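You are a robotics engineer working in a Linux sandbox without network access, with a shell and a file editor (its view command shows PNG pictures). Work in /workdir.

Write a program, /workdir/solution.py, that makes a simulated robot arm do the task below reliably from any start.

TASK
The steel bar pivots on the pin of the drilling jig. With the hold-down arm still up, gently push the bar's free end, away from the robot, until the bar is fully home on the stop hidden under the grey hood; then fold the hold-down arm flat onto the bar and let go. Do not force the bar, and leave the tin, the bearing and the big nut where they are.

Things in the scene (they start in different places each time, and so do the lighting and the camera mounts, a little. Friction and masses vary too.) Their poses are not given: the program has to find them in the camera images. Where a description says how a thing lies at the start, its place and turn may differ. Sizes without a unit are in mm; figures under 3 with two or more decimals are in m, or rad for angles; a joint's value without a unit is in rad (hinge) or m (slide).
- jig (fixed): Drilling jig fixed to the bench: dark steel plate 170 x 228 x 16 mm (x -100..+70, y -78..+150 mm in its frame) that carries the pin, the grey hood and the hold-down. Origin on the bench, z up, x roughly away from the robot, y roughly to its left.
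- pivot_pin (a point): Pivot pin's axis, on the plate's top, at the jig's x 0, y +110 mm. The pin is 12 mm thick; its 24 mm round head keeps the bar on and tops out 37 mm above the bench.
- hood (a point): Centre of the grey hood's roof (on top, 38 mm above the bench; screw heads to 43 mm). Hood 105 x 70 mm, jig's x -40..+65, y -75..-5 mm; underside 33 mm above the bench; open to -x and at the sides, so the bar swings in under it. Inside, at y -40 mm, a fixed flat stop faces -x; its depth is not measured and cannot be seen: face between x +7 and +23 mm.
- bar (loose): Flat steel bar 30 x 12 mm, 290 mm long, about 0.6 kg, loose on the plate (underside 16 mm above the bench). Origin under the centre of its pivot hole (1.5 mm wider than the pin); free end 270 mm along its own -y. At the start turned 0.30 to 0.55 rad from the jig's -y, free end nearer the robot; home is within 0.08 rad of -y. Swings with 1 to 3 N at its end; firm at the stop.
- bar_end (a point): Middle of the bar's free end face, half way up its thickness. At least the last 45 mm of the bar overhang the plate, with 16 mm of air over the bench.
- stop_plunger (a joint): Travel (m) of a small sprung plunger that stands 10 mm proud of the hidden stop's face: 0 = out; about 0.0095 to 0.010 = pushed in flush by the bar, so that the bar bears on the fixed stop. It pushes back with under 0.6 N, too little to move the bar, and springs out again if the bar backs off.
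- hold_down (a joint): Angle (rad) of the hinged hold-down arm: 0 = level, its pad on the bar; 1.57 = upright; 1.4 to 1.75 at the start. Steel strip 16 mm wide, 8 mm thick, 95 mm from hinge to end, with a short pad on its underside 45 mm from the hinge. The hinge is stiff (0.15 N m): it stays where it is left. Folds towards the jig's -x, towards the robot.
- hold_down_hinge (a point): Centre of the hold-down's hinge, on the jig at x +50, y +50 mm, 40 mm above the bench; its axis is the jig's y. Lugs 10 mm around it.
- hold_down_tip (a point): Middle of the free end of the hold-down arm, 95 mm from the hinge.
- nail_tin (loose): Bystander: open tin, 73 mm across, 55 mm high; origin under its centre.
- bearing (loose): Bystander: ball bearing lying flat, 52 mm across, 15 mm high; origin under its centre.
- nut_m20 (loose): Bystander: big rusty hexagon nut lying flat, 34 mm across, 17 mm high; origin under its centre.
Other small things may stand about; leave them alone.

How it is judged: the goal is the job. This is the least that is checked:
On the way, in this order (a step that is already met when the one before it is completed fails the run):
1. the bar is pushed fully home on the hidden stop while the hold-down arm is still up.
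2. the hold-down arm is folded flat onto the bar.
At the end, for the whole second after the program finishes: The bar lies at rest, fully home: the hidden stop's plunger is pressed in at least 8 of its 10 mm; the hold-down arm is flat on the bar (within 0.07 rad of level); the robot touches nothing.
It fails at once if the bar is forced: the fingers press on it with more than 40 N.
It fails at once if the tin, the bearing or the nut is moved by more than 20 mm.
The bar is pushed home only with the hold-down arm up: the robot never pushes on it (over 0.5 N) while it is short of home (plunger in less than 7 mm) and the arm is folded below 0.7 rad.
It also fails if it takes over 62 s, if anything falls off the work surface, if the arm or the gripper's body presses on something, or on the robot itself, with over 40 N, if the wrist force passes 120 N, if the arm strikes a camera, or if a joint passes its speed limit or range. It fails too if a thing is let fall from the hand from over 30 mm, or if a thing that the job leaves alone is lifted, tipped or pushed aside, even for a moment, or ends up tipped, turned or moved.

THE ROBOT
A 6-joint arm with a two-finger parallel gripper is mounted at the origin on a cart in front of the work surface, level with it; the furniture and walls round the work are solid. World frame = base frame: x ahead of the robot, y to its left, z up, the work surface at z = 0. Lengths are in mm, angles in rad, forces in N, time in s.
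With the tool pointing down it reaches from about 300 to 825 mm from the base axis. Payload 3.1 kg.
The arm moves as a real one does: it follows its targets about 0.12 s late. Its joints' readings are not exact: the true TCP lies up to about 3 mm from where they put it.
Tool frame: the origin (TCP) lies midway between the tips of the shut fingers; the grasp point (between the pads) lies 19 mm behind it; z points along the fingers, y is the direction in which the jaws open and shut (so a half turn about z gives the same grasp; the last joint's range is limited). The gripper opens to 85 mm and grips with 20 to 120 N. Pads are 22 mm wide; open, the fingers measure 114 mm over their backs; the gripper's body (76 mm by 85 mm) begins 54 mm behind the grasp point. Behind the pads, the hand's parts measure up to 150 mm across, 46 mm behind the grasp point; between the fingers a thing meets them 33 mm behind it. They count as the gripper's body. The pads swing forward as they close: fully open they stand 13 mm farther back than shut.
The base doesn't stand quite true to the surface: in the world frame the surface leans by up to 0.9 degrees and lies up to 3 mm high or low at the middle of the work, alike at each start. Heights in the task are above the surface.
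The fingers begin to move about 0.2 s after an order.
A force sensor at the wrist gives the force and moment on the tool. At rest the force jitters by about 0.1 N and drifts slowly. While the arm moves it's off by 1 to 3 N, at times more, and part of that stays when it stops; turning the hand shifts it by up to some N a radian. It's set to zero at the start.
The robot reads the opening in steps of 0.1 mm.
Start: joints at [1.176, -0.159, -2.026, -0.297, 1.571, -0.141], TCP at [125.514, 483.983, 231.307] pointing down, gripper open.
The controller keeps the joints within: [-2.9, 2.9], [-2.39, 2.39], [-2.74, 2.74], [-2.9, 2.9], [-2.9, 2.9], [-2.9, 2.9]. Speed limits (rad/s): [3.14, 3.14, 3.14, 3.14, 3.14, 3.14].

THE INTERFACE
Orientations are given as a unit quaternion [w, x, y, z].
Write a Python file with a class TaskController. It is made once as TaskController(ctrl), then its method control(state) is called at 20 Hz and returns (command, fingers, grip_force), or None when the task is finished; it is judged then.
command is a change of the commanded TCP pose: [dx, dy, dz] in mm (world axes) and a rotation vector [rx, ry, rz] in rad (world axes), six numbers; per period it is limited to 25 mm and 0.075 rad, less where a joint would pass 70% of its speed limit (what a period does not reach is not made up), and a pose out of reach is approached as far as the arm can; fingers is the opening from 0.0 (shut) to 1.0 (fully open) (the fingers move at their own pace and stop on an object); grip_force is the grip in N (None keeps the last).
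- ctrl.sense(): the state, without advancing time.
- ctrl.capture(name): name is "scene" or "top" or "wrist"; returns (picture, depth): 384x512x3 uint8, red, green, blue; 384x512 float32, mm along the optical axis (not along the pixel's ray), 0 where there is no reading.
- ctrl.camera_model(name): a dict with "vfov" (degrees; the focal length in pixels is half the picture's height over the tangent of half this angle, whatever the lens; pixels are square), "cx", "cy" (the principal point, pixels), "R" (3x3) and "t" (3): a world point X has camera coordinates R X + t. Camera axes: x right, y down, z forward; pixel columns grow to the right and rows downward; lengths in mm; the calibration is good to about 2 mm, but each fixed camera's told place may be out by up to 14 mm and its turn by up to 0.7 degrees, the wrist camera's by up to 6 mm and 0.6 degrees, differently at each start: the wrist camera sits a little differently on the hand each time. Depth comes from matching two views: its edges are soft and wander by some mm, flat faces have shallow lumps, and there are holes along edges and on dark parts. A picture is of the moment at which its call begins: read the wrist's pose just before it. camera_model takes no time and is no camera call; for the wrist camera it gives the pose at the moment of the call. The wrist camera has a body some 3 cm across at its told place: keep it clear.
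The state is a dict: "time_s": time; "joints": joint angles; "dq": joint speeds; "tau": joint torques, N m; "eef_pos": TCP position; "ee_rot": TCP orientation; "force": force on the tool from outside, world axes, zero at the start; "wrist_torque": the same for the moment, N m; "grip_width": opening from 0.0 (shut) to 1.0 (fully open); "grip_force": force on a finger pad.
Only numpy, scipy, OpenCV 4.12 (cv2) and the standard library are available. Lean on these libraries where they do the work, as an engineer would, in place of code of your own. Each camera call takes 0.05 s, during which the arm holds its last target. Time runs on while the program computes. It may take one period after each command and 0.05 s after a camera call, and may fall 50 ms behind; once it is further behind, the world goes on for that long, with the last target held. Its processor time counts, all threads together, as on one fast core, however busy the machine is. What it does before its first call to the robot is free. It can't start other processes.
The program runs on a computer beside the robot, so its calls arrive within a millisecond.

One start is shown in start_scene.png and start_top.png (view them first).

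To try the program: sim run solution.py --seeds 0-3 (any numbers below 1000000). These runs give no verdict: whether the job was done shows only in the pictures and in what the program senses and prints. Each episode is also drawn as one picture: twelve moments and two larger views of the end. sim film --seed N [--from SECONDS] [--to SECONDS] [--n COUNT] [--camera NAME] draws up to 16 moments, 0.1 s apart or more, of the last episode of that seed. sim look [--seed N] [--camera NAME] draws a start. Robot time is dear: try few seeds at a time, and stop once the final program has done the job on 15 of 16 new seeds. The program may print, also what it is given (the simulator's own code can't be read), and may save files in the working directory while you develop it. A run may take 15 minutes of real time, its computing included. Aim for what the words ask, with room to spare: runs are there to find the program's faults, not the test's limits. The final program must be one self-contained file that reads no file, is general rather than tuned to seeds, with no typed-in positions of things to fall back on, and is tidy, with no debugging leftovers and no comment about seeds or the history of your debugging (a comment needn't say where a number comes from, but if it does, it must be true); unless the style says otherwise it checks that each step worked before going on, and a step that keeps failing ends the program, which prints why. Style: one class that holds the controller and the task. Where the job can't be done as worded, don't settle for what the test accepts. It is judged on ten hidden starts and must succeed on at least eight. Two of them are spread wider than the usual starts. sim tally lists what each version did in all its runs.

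View /workdir/start_scene.png

View /workdir/start_top.png

```bash
cd /workdir; ls -la; sim --help; sim run --help; sim look --help; sim film --help; python3 -c "import numpy,scipy,cv2;print(numpy.__version__,scipy.__version__,cv2.__version__)"; nproc
```

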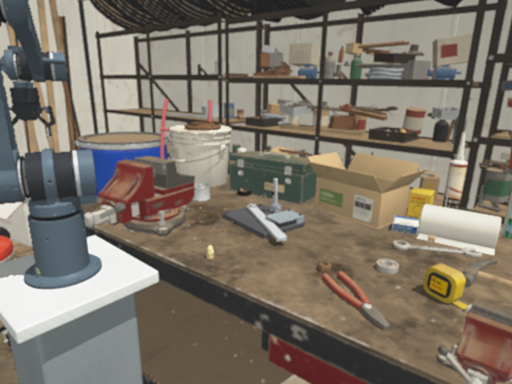

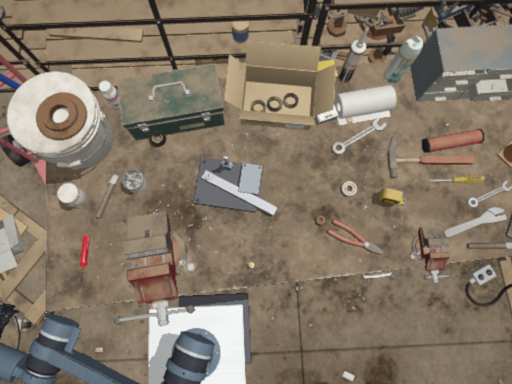

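```text
total 576
drwxr-xr-x  3 agent agent   4096 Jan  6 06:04 .
drwxr-xr-x 23 root  root    4096 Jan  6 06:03 ..
drwxr-xr-x  2 agent agent   4096 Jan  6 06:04 pics
-rw-r--r--  1 agent agent 293958 Jan  1  1970 start_scene.png
-rw-r--r--  1 agent agent 279023 Jan  1  1970 start_top.png
usage: sim [-h] {run,look,film,tally} ...

positional arguments:
  {run,look,film,tally}

options:
  -h, --help            show this help message and exit
usage: sim run [-h] [--seeds SEEDS] [--film] program

positional arguments:
  program

options:
  -h, --help     show this help message and exit
  --seeds SEEDS
  --film
usage: sim look [-h] [--seed SEED] [--camera CAMERA]

options:
  -h, --help       show this help message and exit
  --seed SEED
  --camera CAMERA
usage: sim film [-h] [--seed SEED] [--from START] [--to STOP] [--n N]
                [--camera CAMERA]

options:
  -h, --help       show this help message and exit
  --seed SEED
  --from START
  --to STOP
  --n N
  --camera CAMERA
2.3.5 1.16.1 4.12.0
4
```

```bash
cd /workdir; mkdir -p dev; cat > dev/probe.py <<'E'
import numpy as np, pickle, time
class TaskController:
    def __init__(s, ctrl):
        s.c=ctrl
    def control(s, st):
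        d={'st':st}
        for n in ('scene','top','wrist'):
            d[n]=(s.c.camera_model(n),)+tuple(s.c.capture(n))
            print(n,d[n][0])
        print(st)
        pickle.dump(d,open('/workdir/dev/p_%d.pkl'%(time.time()*1000),'wb'))
        return None
E
sim run dev/probe.py --seeds 0-3; ls dev pics; sim look --seed 5 --camera wrist
```

```text
seed 0: ran (1.55 s, 0.1 s of it while the program computed)
  peaks (forces smoothed over 0.04 s; joint_speed as a share of its limit): {'wrist_N': 0.07, 'joint_speed': 0.0}
  printed:
    scene {'vfov': 55.8510936311628, 'cx': 260.0365704586536, 'cy': 194.01074503376842, 'R': array([[ 0.61309105, -0.78943944, -0.03007874],
           [-0.24405068, -0.15304733, -0.95760941],
           [ 0.75137116,  0.5944425 , -0.28649518]]), 't': array([-472.1070916 ,  193.01811387,  839.16520169])}
    top {'vfov': 51.754477666716994, 'cx': 250.14073716474869, 'cy': 193.22837605134606, 'R': array([[-0.01012467, -0.9999046 ,  0.00939562],
           [-0.97884145,  0.00799014, -0.20446414],
           [ 0.20436956, -0.01126695, -0.97882896]]), 't': array([-168.58326169,  544.28671712, 1306.02157192])}
    wrist {'vfov': 71.04862507092815, 'cx': 259.4615700891913, 'cy': 192.47200937247396, 'R': array([[ 0.96768436, -0.25215748, -0.0018916 ],
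           [-0.23928099, -0.92058473,  0.30865575],
           [-0.07957124, -0.29822871, -0.95117194]]), 't': array([3.63468702e-02, 4.33385018e+02, 5.27327223e+02])}
    {'time_s': 0.0, 'joints': array([ 1.17596642, -0.15849748, -2.03287677, -0.28944596,  1.57173992,
           -0.14101571]), 'dq': array([ 0.00139477, -0.00185404, -0.00339383, -0.00115992, -0.00219882,
           -0.00021029]), 'tau': array([ 4.16811079e-02, -2.31883055e+01,  1.82222764e+01, -4.45044312e+00,
            1.91327494e-03,  1.39959104e-02]), 'eef_pos': array([123.7949629 , 480.38281395, 226.09290291]), 'ee_rot': array([ 0.00308666,  0.79089868,  0.61190611, -0.00637636]), 'force': array([0., 0., 0.]), 'wrist_torque': array([-4.20564495e-05, -5.91747680e-04,  3.57954326e-04]), 'grip_force': 0.0, 'grip_width': 0.9997306791569086}
seed 1: ran (1.45 s)
  peaks (forces smoothed over 0.04 s; joint_speed as a share of its limit): {'wrist_N': 0.07, 'joint_speed': 0.0}
  printed:
    scene {'vfov': 55.8510936311628, 'cx': 260.0365704586536, 'cy': 194.01074503376842, 'R': array([[ 0.62009349, -0.78452663,  0.00142587],
           [-0.22358487, -0.17846405, -0.95820686],
           [ 0.75199326,  0.59385904, -0.28607269]]), 't': array([-474.80787621,  180.99780928,  810.16005728])}
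    top {'vfov': 51.754477666716994, 'cx': 250.14073716474869, 'cy': 193.22837605134606, 'R': array([[-0.01871682, -0.99980017,  0.00702132],
           [-0.98329404,  0.01713518, -0.18121592],
           [ 0.18105939, -0.01029581, -0.98341827]]), 't': array([-170.87407736,  502.79959621, 1309.88081749])}
    wrist {'vfov': 71.04862507092815, 'cx': 259.4615700891913, 'cy': 192.47200937247396, 'R': array([[ 0.96768617, -0.25215051, -0.00189737],
           [-0.23927037, -0.92057839,  0.30868289],
           [-0.07958122, -0.29825418, -0.95116312]]), 't': array([3.66303980e-02, 4.33377617e+02, 5.27327007e+02])}
    {'time_s': 0.0, 'joints': array([ 1.1759734 , -0.15849108, -2.03288651, -0.28945291,  1.57174189,
           -0.14099724]), 'dq': array([-0.00052336, -0.00050189, -0.00298473, -0.00012094,  0.00313874,
            0.00220996]), 'tau': array([  0.04922402, -23.23391743,  18.23949192,  -4.44527751,
             0.04035028,   0.03247398]), 'eef_pos': array([123.79051504, 480.38224354, 226.08588209]), 'ee_rot': array([ 0.00308815,  0.79090217,  0.61190154, -0.0063808 ]), 'force': array([0., 0., 0.]), 'wrist_torque': array([0.00685869, 0.0045722 , 0.00258443]), 'grip_force': 0.0, 'grip_width': 0.9997306791569086}
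seed 2: ran (1.54 s, 0.09 s of it while the program computed)
  peaks (forces smoothed over 0.04 s; joint_speed as a share of its limit): {'wrist_N': 0.07, 'joint_speed': 0.0}
  printed:
    scene {'vfov': 55.8510936311628, 'cx': 260.0365704586536, 'cy': 194.01074503376842, 'R': array([[ 0.62010158, -0.78450209,  0.00552392],
           [-0.22573203, -0.18516208, -0.95643089],
           [ 0.75134485,  0.59183738, -0.29190654]]), 't': array([-471.21848781,  170.96387823,  841.15520332])}
    top {'vfov': 51.754477666716994, 'cx': 250.14073716474869, 'cy': 193.22837605134606, 'R': array([[-2.56906260e-02, -9.99669525e-01, -9.12550572e-04],
           [-9.78776046e-01,  2.53393198e-02, -2.03360201e-01],
           [ 2.03316119e-01, -4.33126823e-03, -9.79103568e-01]]), 't': array([-169.27211825,  534.99544823, 1337.69359192])}
    wrist {'vfov': 71.04862507092815, 'cx': 259.4615700891913, 'cy': 192.47200937247396, 'R': array([[ 0.96768541, -0.25215347, -0.00189285],
           [-0.23927667, -0.92058533,  0.30865729],
           [-0.07957154, -0.29823024, -0.95117143]]), 't': array([4.39014786e-02, 4.33383586e+02, 5.27326553e+02])}
    {'time_s': 0.0, 'joints': array([ 1.17598279, -0.15849084, -2.03288202, -0.28944661,  1.5717343 ,
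           -0.14099164]), 'dq': array([-0.00086926, -0.0022337 ,  0.00114779,  0.00099529,  0.00179472,
           -0.00224986]), 'tau': array([ 4.18060641e-02, -2.32645783e+01,  1.82209171e+01, -4.45113654e+00,
            5.06946866e-03, -2.49731709e-02]), 'eef_pos': array([123.78765093, 480.38277424, 226.08692041]), 'ee_rot': array([ 0.00309201,  0.79090099,  0.61190306, -0.00637979]), 'force': array([0., 0., 0.]), 'wrist_torque': array([-0.00010529,  0.00099642,  0.00075139]), 'grip_force': 0.0, 'grip_width': 0.9997306791569086}
seed 3: ran (1.45 s)
  peaks (forces smoothed over 0.04 s; joint_speed as a share of its limit): {'wrist_N': 0.07, 'joint_speed': 0.0}
  printed:
    scene {'vfov': 55.8510936311628, 'cx': 260.0365704586536, 'cy': 194.01074503376842, 'R': array([[ 0.64129225, -0.76647748,  0.03544751],
           [-0.19961815, -0.21126614, -0.95682768],
           [ 0.74087573,  0.60653021, -0.28848616]]), 't': array([-459.68371815,  166.97657593,  833.02739742])}
    top {'vfov': 51.754477666716994, 'cx': 250.14073716474869, 'cy': 193.22837605134606, 'R': array([[-0.01197269, -0.99989385,  0.00830377],
           [-0.98215278,  0.01020058, -0.18780804],
           [ 0.1877034 , -0.01040414, -0.98217065]]), 't': array([-185.53816223,  523.8852762 , 1335.49336225])}
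    wrist {'vfov': 71.04862507092815, 'cx': 259.4615700891913, 'cy': 192.47200937247396, 'R': array([[ 0.96768617, -0.25215051, -0.00189737],
           [-0.23927037, -0.92057839,  0.30868289],
           [-0.07958122, -0.29825418, -0.95116312]]), 't': array([4.06896238e-02, 4.33377077e+02, 5.27326678e+02])}
    {'time_s': 0.0, 'joints': array([ 1.17597602, -0.1584921 , -2.03288899, -0.2894474 ,  1.57175129,
           -0.14100092]), 'dq': array([-0.00132606,  0.00039504, -0.00031254,  0.00154744, -0.00043396,
           -0.00159848]), 'tau': array([ 1.26934904e-02, -2.33160916e+01,  1.82130808e+01, -4.41211295e+00,
            2.14833968e-02, -4.90563017e-03]), 'eef_pos': array([123.78641562, 480.38143672, 226.0839074 ]), 'ee_rot': array([ 0.00308579,  0.79090025,  0.61190399, -0.00638616]), 'force': array([0., 0., 0.]), 'wrist_torque': array([-0.00539947,  0.00084571,  0.00411615]), 'grip_force': 0.0, 'grip_width': 0.9997306791569086}
4 run
dev:
p_1799215503543.pkl
p_1799215504008.pkl
p_1799215504224.pkl
p_1799215504951.pkl
probe.py

pics:
picture: /workdir/pics/look_1.png
```

```bash
cd /workdir; cat > dev/v.py <<'E'
import pickle,glob,cv2,numpy as np
rows=[]
for f in sorted(glob.glob('dev/p_*.pkl')):
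    d=pickle.load(open(f,'rb'))
    m,im,dep=d['top']
    fl=192/np.tan(np.radians(m['vfov']/2))
    v,u=np.mgrid[:384,:512]
    P=(np.dstack([(u-m['cx'])/fl*dep,(v-m['cy'])/fl*dep,dep])-m['t'])@m['R']
    z=cv2.applyColorMap(np.clip((P[...,2]+20)*2,0,255).astype('u1'),cv2.COLORMAP_TURBO); z[dep==0]=0
    s=np.s_[90:330,100:400]
    rows.append(np.hstack([cv2.resize(a[s],None,fx=2,fy=2,interpolation=cv2.INTER_CUBIC) for a in (im[...,::-1],z)]))
cv2.imwrite('dev/a.png',np.vstack(rows))
E
python3 dev/v.py
```

View /workdir/dev/a.png

View /workdir/pics/look_1.png

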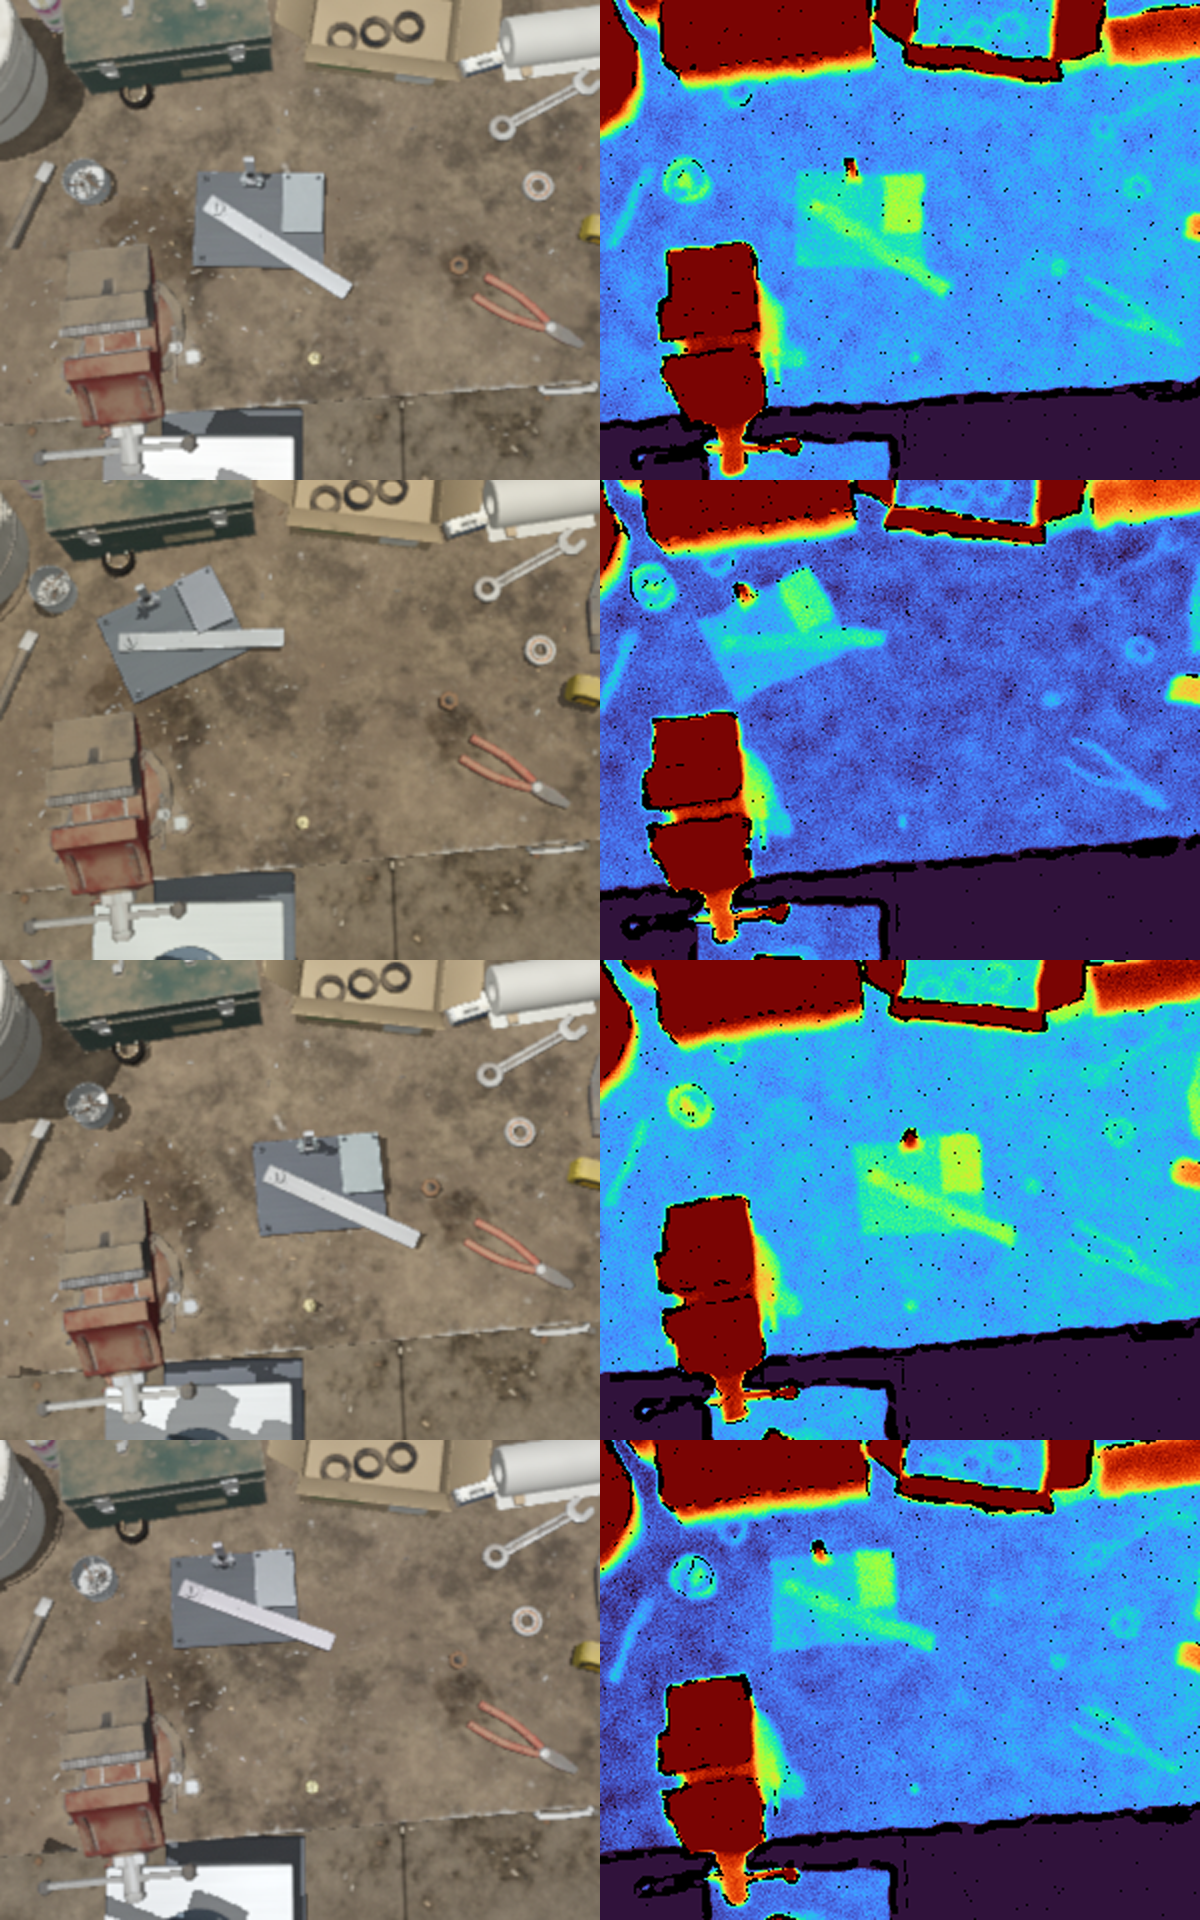

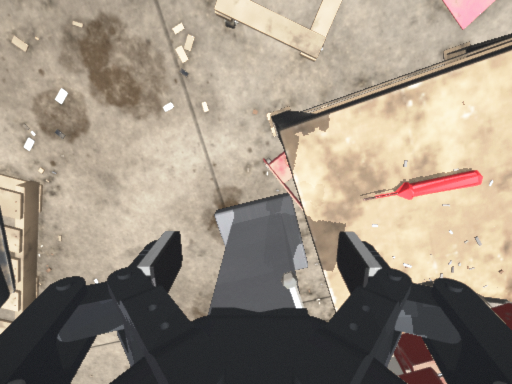

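```bash
cd /workdir; for s in $(seq 10 25); do sim look --seed $s --camera top; done | tail -2; cat > dev/v2.py <<'E'
import pickle,glob,cv2,numpy as np
ims=[cv2.imread('pics/look_%d.png'%i) for i in range(2,18)]
print(ims[0].shape)
ims=[cv2.resize(i[80:300,100:380],None,fx=1.5,fy=1.5) for i in ims]
cv2.imwrite('dev/a.png',np.vstack([np.hstack(ims[i*4:i*4+4]) for i in range(4)]))
d=pickle.load(open(sorted(glob.glob('dev/p_*.pkl'))[1],'rb'))
m,im,dep=d['top']
fl=192/np.tan(np.radians(m['vfov']/2))
v,u=np.mgrid[:384,:512]
P=((np.dstack([(u-m['cx'])/fl*dep,(v-m['cy'])/fl*dep,dep])-m['t'])@m['R'])[dep>0]
print('    ',*['%4d'%y for y in range(600,-450,-50)])
for x in range(1000,0,-50):
    r=[]
    for y in range(600,-450,-50):
        k=(abs(P[:,0]-x)<25)&(abs(P[:,1]-y)<25)
        r.append('%4d'%(P[k,2].max() if k.any() else -999))
    print('%4d'%x,*r)
from scipy.spatial.transform import Rotation as Ro
m=d['wrist'][0]; st=d['st']; R=Ro.from_quat(st['ee_rot'],scalar_first=True).as_matrix()
print(R, R.T@(-m['R'].T@m['t']-st['eef_pos']), R.T@m['R'].T)
for n in('top','scene'): m=d[n][0]; print(n,-m['R'].T@m['t'])
E
python3 dev/v2.py
```

View /workdir/dev/a.png

```text
picture: /workdir/pics/look_16.png
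picture: /workdir/pics/look_17.png
(384, 512, 3)
      600  550  500  450  400  350  300  250  200  150  100   50    0  -50 -100 -150 -200 -250 -300 -350 -400
1000 -999 -999   83   47 -999 -999 -999 -999   27   26   19 -999 -999  106   94  146  172  171  175  177  172
 950   90 -999  118 -999  122    7 -999   96  127  139  139  143  144  145  141  171  135  137  146  151  157
 900 -999  198  236  242  240  237  149  140  147  149  153  155  153  149  154  171  123    8   10   10   13
 850  197  241  243  245  245  244  237  146  151  159  152  154  158  154  173  169   92   33   31   12   34
 800  202  242  243  265  273  269  254  153  153  156  155  158  157  156  169  168  134  127  115   94  118
 750  199  244  243  272  270  268  255  148  158  156  154  155  147    2    5  167  170  165  166  170  159
 700   37  244  246  267  269  268  256   42   30   16   66   38   38   32    2    3    0    3    5  165  165
 650 -999  158  244  245  259  252   14   34   25   17  115   41   41   36    2    1    2    2    1    0    1
 600  -83   -1   15   27  117    2   17    2    7   26   30   26   38   37   33   31    2    3    2    3    2
 550  -76    0   51   83   84   15   18    3    6   17   22   19   20   23    6    4    2    2    1    6    7
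 500 -999    0   36   84   85   19   14    3    4    6   19   17    4    3    4    1    2    6    2    1    3
 450 -999   -2    1    2    4   15   -1   79  140  142  141    3    1    2    1    1    3    0    3    1    1
 400 -125   -2    4    0   18    2    4   62  150  160  155   24    0    4    1    1    1    0    9    3    4
 350  -89    0    2    3   21    1    4   73  200  204  200  182    1    3    2    2    2    3    3    3    4
 300 -999   -8    2    2   21    3    3   35  198  199  200  197   19    3    5    8   11    3    3    3    6
 250 -999  -15    0    2   12    5    4   78  200  204  201  200   22    4    4    6   15    5    2    3    3
 200 -999  -14  316  336    4    4    7   41  172  174  156  145    3    2    4    4    4    1    0    2   -4
 150  106  229  315  329  252   -2  497  499  480  113  115  123  132    2   -1    4 -673 -676 -736 -753 -742
 100   98  199  114  296  466  493  506  512  515   69   93  244  283    4    5    2 -768 -757 -762 -761 -763
  50  -14 -728  248 -656  296  494  501  513  527  541  545  277  291  286    6    2 -761 -773 -764 -759 -757
[[ 0.25107157  0.96794793 -0.00631389]
 [ 0.96786911 -0.25113393 -0.0126937 ]
 [-0.01387247 -0.00292399 -0.9998995 ]] [  76.94096044    1.66794662 -142.79852368] [[-1.06388220e-03 -9.55355570e-01 -2.95456602e-01]
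 [ 9.99998922e-01 -1.31537877e-03  6.52459203e-04]
 [-1.01196787e-03 -2.95455589e-01  9.55355939e-01]]
top [ 254.03540265 -165.96921707 1380.47577794]
scene [-274.34125535 -821.31868889  405.87501965]
```

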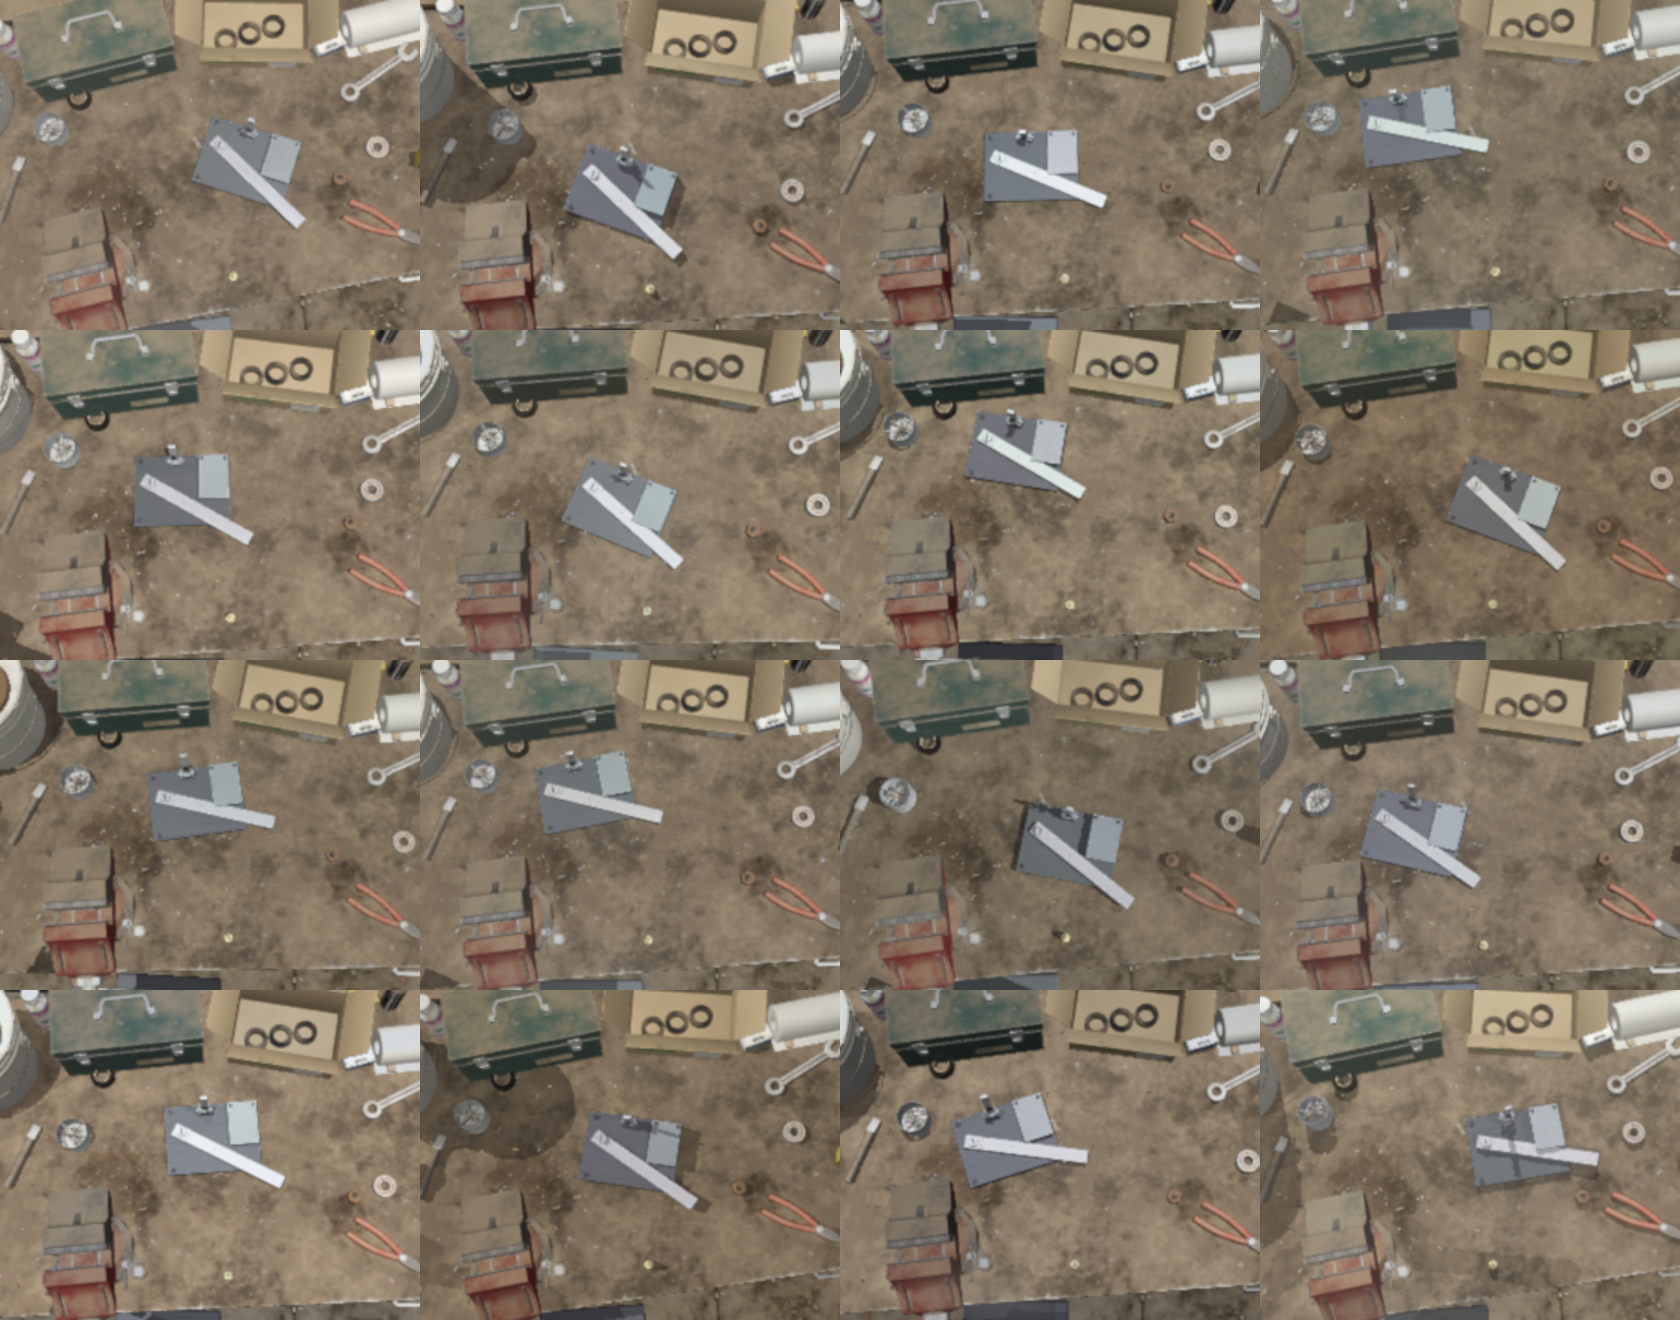

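```bash
cd /workdir; cat > dev/p2.py <<'E'
import numpy as np, cv2, pickle, time
from scipy.spatial.transform import Rotation as Rot
def rot2(a): return np.array([[np.cos(a),-np.sin(a)],[np.sin(a),np.cos(a)]])
def cloud(m,dep):
    fl=192/np.tan(np.radians(m['vfov']/2))
    v,u=np.nonzero(dep>0); d=dep[v,u]
    return (np.c_[(u-m['cx'])/fl*d,(v-m['cy'])/fl*d,d]-m['t'])@m['R']
def plane(P):
    P=P[::7]; A=np.c_[P[:,:2],np.ones(len(P))]
    h,e=np.histogram(P[:,2],np.arange(-40,41,4)); c=np.array([0,0,e[h.argmax()]+2.])
    for tol in (12,8,5,4,3):
        k=abs(P[:,2]-A@c)<tol; c=np.linalg.lstsq(A[k],P[k,2],rcond=None)[0]
    return c
def coarse(P):
    lo=np.array([200,-500.]);hi=np.array([850,400.]);g=5
    P=P[((P[:,:2]>lo)&(P[:,:2]<hi)).all(1)]
    c=plane(P); h=P[:,2]-P[:,:2]@c[:2]-c[2]
    ij=((P[:,:2]-lo)/g).astype(int); sh=((hi-lo)/g).astype(int); k=ij[:,0]*sh[1]+ij[:,1]
    n=np.bincount(k,minlength=sh.prod()); H=(np.bincount(k,np.clip(h,-10,50),sh.prod())/np.maximum(n,1)).reshape(sh).astype('f4')
    ax=np.arange(-40,41)*g; G=np.stack(np.meshgrid(ax,ax,indexing='ij'),-1)
    best=[]
    for yaw in np.arange(-.9,.91,.05):
        x,y=np.moveaxis(G@rot2(yaw),-1,0)
        T=np.where((x>-100)&(x<70)&(y>-78)&(y<150),16,0); T[(x>-40)&(x<65)&(y>-75)&(y<-5)]=38
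        M=(x>-120)&(x<90)&(y>-98)&(y<170)
        r=cv2.matchTemplate(H,T.astype('f4'),cv2.TM_SQDIFF,mask=M.astype('f4'))/M.sum()
        i=np.unravel_index(r.argmin(),r.shape); best.append((r.min()**.5,*(lo+(np.array(i)+40.5)*g),yaw))
    return min(best),c
class TaskController:
    def __init__(s, ctrl):
        s.c=ctrl; s.g=s.run(); s.f=1.0
    def control(s, st):
        s.st=st
        c=next(s.g,None)
        return None if c is None else (c,s.f,40)
    def move(s,p,az,v=350,w=1.4):
        R=Rot.from_quat(s.st['ee_rot'],scalar_first=True); x=R.as_matrix()[:,0]; a0=np.arctan2(x[1],x[0])
        a0=s.st['joints'][0]-s.st['joints'][5]+(a0-s.st['joints'][0]+s.st['joints'][5]+np.pi)%(2*np.pi)-np.pi
        d=p-s.st['eef_pos']; n=int(20*1.57*max(np.linalg.norm(d)/v,abs(az-a0)/w))+4
        for k in np.diff((1-np.cos(np.linspace(0,np.pi,n+1)))/2): yield np.r_[d*k,0,0,(az-a0)*k]
        for i in range(8): yield np.zeros(6)
        print(s.st['time_s'],'err',s.st['eef_pos']-p,s.st['joints'],s.st['force'],s.st['dq'])
    def run(s):
        d={}
        m=s.c.camera_model('top'); im,dep=s.c.capture('top'); d['top']=(m,im,dep)
        (e,x,y,yaw),c=coarse(cloud(m,dep)); print(e,x,y,yaw,c); d['coarse']=(x,y,yaw)
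        yield np.zeros(6)
        yield from s.move(s.st['eef_pos']+[0,0,50],1.317)
        cen=np.r_[x,y]+rot2(yaw)@[-30,0]
        for i,az in enumerate((yaw+np.pi/2,yaw-np.pi/2)):
            yield from s.move(np.r_[cen-rot2(az)@[40,0],275],az)
            m=s.c.camera_model('wrist'); d[i]=(m,)+tuple(s.c.capture('wrist'))+(s.st,)
        s.f=0
        for i in range(25): yield np.zeros(6)
        m=s.c.camera_model('wrist'); d[2]=(m,)+tuple(s.c.capture('wrist'))+(s.st,)
        m=s.c.camera_model('scene'); d['scene']=(m,)+tuple(s.c.capture('scene'))+(s.st,)
        pickle.dump(d,open('/workdir/dev/q_%d_%d.pkl'%(x,y),'wb'))
E
sim run dev/p2.py --seeds 1,11,25 ; cat > dev/v.py <<'E'
import pickle,glob,cv2,numpy as np,sys
sys.path.insert(0,'dev')
from p2 import *
rows=[]
for f in sorted(glob.glob('dev/q_*.pkl')):
    d=pickle.load(open(f,'rb')); r=[];r2=[]
    for k in (0,1,2):
        m,im,dep,st=d[k]
        P=cloud(m,dep); c=plane(P); print(f,k,c,c@[520,-30,1])
        h=np.zeros(dep.shape); h[dep>0]=P[:,2]-P[:,:2]@c[:2]-c[2]
        z=cv2.applyColorMap(np.clip((h+10)*3,0,255).astype('u1'),cv2.COLORMAP_TURBO); z[dep==0]=0
        r.append(im[...,::-1]); r2.append(z)
    rows+=[np.hstack(r),np.hstack(r2)]
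cv2.imwrite('dev/a.png',np.vstack(rows[:4]))
E
python3 dev/v.py
```

View /workdir/dev/a.png

```text
seed 1: ran (11.97 s, 0.42 s of it while the program computed)
  peaks (forces smoothed over 0.04 s; joint_speed as a share of its limit): {'wrist_N': 1.46, 'joint_speed': 0.44}
  printed:
    8.257947183930222 637.5 17.5 0.40000000000000113 [-2.38143138e-03 -5.23031013e-04 -4.29657794e+00]
    1.3167 err [1.27130539 3.04738887 4.11119073] [ 1.17593942 -0.19419003 -1.91346763 -0.14630757  1.57172727 -0.14100513] [0.0939073  0.0343955  0.25116726] [ 0.00061618  0.00110355  0.0099122  -0.00214888  0.00121155 -0.00209339]
    5.1167 err [0.32466168 0.16733712 1.07285013] [-0.16151583  0.18835385 -1.54511685 -0.16265185  1.57030941 -2.13196594] [0.2439683  0.24638209 0.13612072] [-0.00159606  0.00221944 -0.00047726  0.0015      0.00297661  0.00167938]
    9.2667 err [0.19077413 0.27534956 0.02567638] [-0.04606732  0.09943619 -1.64912267 -0.17746453  1.57069398  1.12431747] [-0.29430522  0.38859519  0.0267399 ] [ 6.28755885e-04 -2.82391146e-03 -2.38983709e-03 -2.87925379e-03
      1.84460885e-03 -9.67795023e-06]
seed 11: ran (11.99 s, 0.29 s of it while the program computed)
  peaks (forces smoothed over 0.04 s; joint_speed as a share of its limit): {'wrist_N': 1.46, 'joint_speed': 0.45}
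  printed:
    8.241068756781274 492.5 -167.5 -0.34999999999999953 [-0.00715136 -0.00959169 -1.18771123]
    1.1917 err [1.26899512 3.04233385 4.10044837] [ 1.17595052 -0.19418534 -1.91346919 -0.14631079  1.57173031 -0.14099746] [ 0.01267718 -0.02428854  0.12641151] [ 0.00100642  0.00032471  0.00707617 -0.00060417 -0.00185779  0.00025806]
    5.1417 err [0.15019362 0.31843534 0.96226158] [-0.55072334 -0.21972176 -1.94721189 -0.15635279  1.57025574 -1.77114894] [-0.14590537  0.05194162  0.08445967] [ 0.00074608  0.00070643 -0.00088329  0.00014162  0.00324919  0.00083759]
    9.2917 err [ 0.22177027  0.17504979 -0.01223166] [-0.38781489 -0.21294848 -1.94472702 -0.16084829  1.57070639  1.53254302] [0.07219794 0.07080682 0.06768455] [ 3.95610539e-03  1.40146825e-03  5.88346813e-05 -5.26393898e-04
      8.66070273e-04  1.56959221e-03]
seed 25: ran (12.8 s, 0.35 s of it while the program computed)
  peaks (forces smoothed over 0.04 s; joint_speed as a share of its limit): {'wrist_N': 1.46, 'joint_speed': 0.44}
  printed:
    10.898047735463653 562.5 -297.5 0.05000000000000082 [-5.70452048e-03 -1.34817222e-02 -1.24091752e+01]
    1.25 err [1.27567129 3.04232768 4.10092629] [ 1.17594467 -0.19418338 -1.91347075 -0.14631801  1.57172899 -0.1410089 ] [-0.08047967 -0.00147035  0.13689914] [ 0.00397062 -0.00027966  0.01175411  0.00012146 -0.00112675 -0.00125128]
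    5.95 err [-0.00738599  0.04412179  1.03866001] [-0.67615841  0.20717268 -1.52280784 -0.15910418  1.57027553 -2.29617517] [-0.18235659  0.21705778  0.03763261] [-0.00098273  0.00171078  0.00152983 -0.00081911  0.00134415  0.00286179]
    10.1 err [0.46603195 0.40551793 0.04693282] [-0.57251571  0.08359652 -1.6662756  -0.1787415   1.5707104   0.94741233] [-0.06938851  0.10547288  0.06783677] [-4.32369311e-05 -3.39459525e-03 -3.42088034e-03 -3.53817809e-03
      1.28518103e-03  1.24889888e-03]
seed 1 drawn, picture: /workdir/pics/film_7_1.png
seed 11 drawn, picture: /workdir/pics/film_7_11.png
seed 25 drawn, picture: /workdir/pics/film_7_25.png
3 run
dev/q_492_-167.pkl 0 [ 1.03637241e-02 -1.89798771e-02 -1.23120222e+01] -6.353489314546367
dev/q_492_-167.pkl 1 [-0.0053728  -0.0089255  -2.92589602] -5.451985378765054
dev/q_492_-167.pkl 2 [-0.00536539 -0.00891053 -2.93379726] -5.456484071025792
dev/q_562_-297.pkl 0 [-0.00423364 -0.01051173 -2.65119297] -4.5373327086511965
dev/q_562_-297.pkl 1 [ 7.85190291e-03 -1.82244579e-02 -1.08553003e+01] -6.225577069436706
dev/q_562_-297.pkl 2 [ 8.06833418e-03 -1.83094404e-02 -1.09698104e+01] -6.224993374108247
dev/q_637_17.pkl 0 [ 3.31127371e-03 -1.57942252e-02 -3.79616882e+00] -1.6004797314175208
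dev/q_637_17.pkl 1 [ 0.00490118 -0.00971798 -4.24165824] -1.4015075998275752
dev/q_637_17.pkl 2 [ 0.00492924 -0.00955354 -4.25022847] -1.4004182691778237
```

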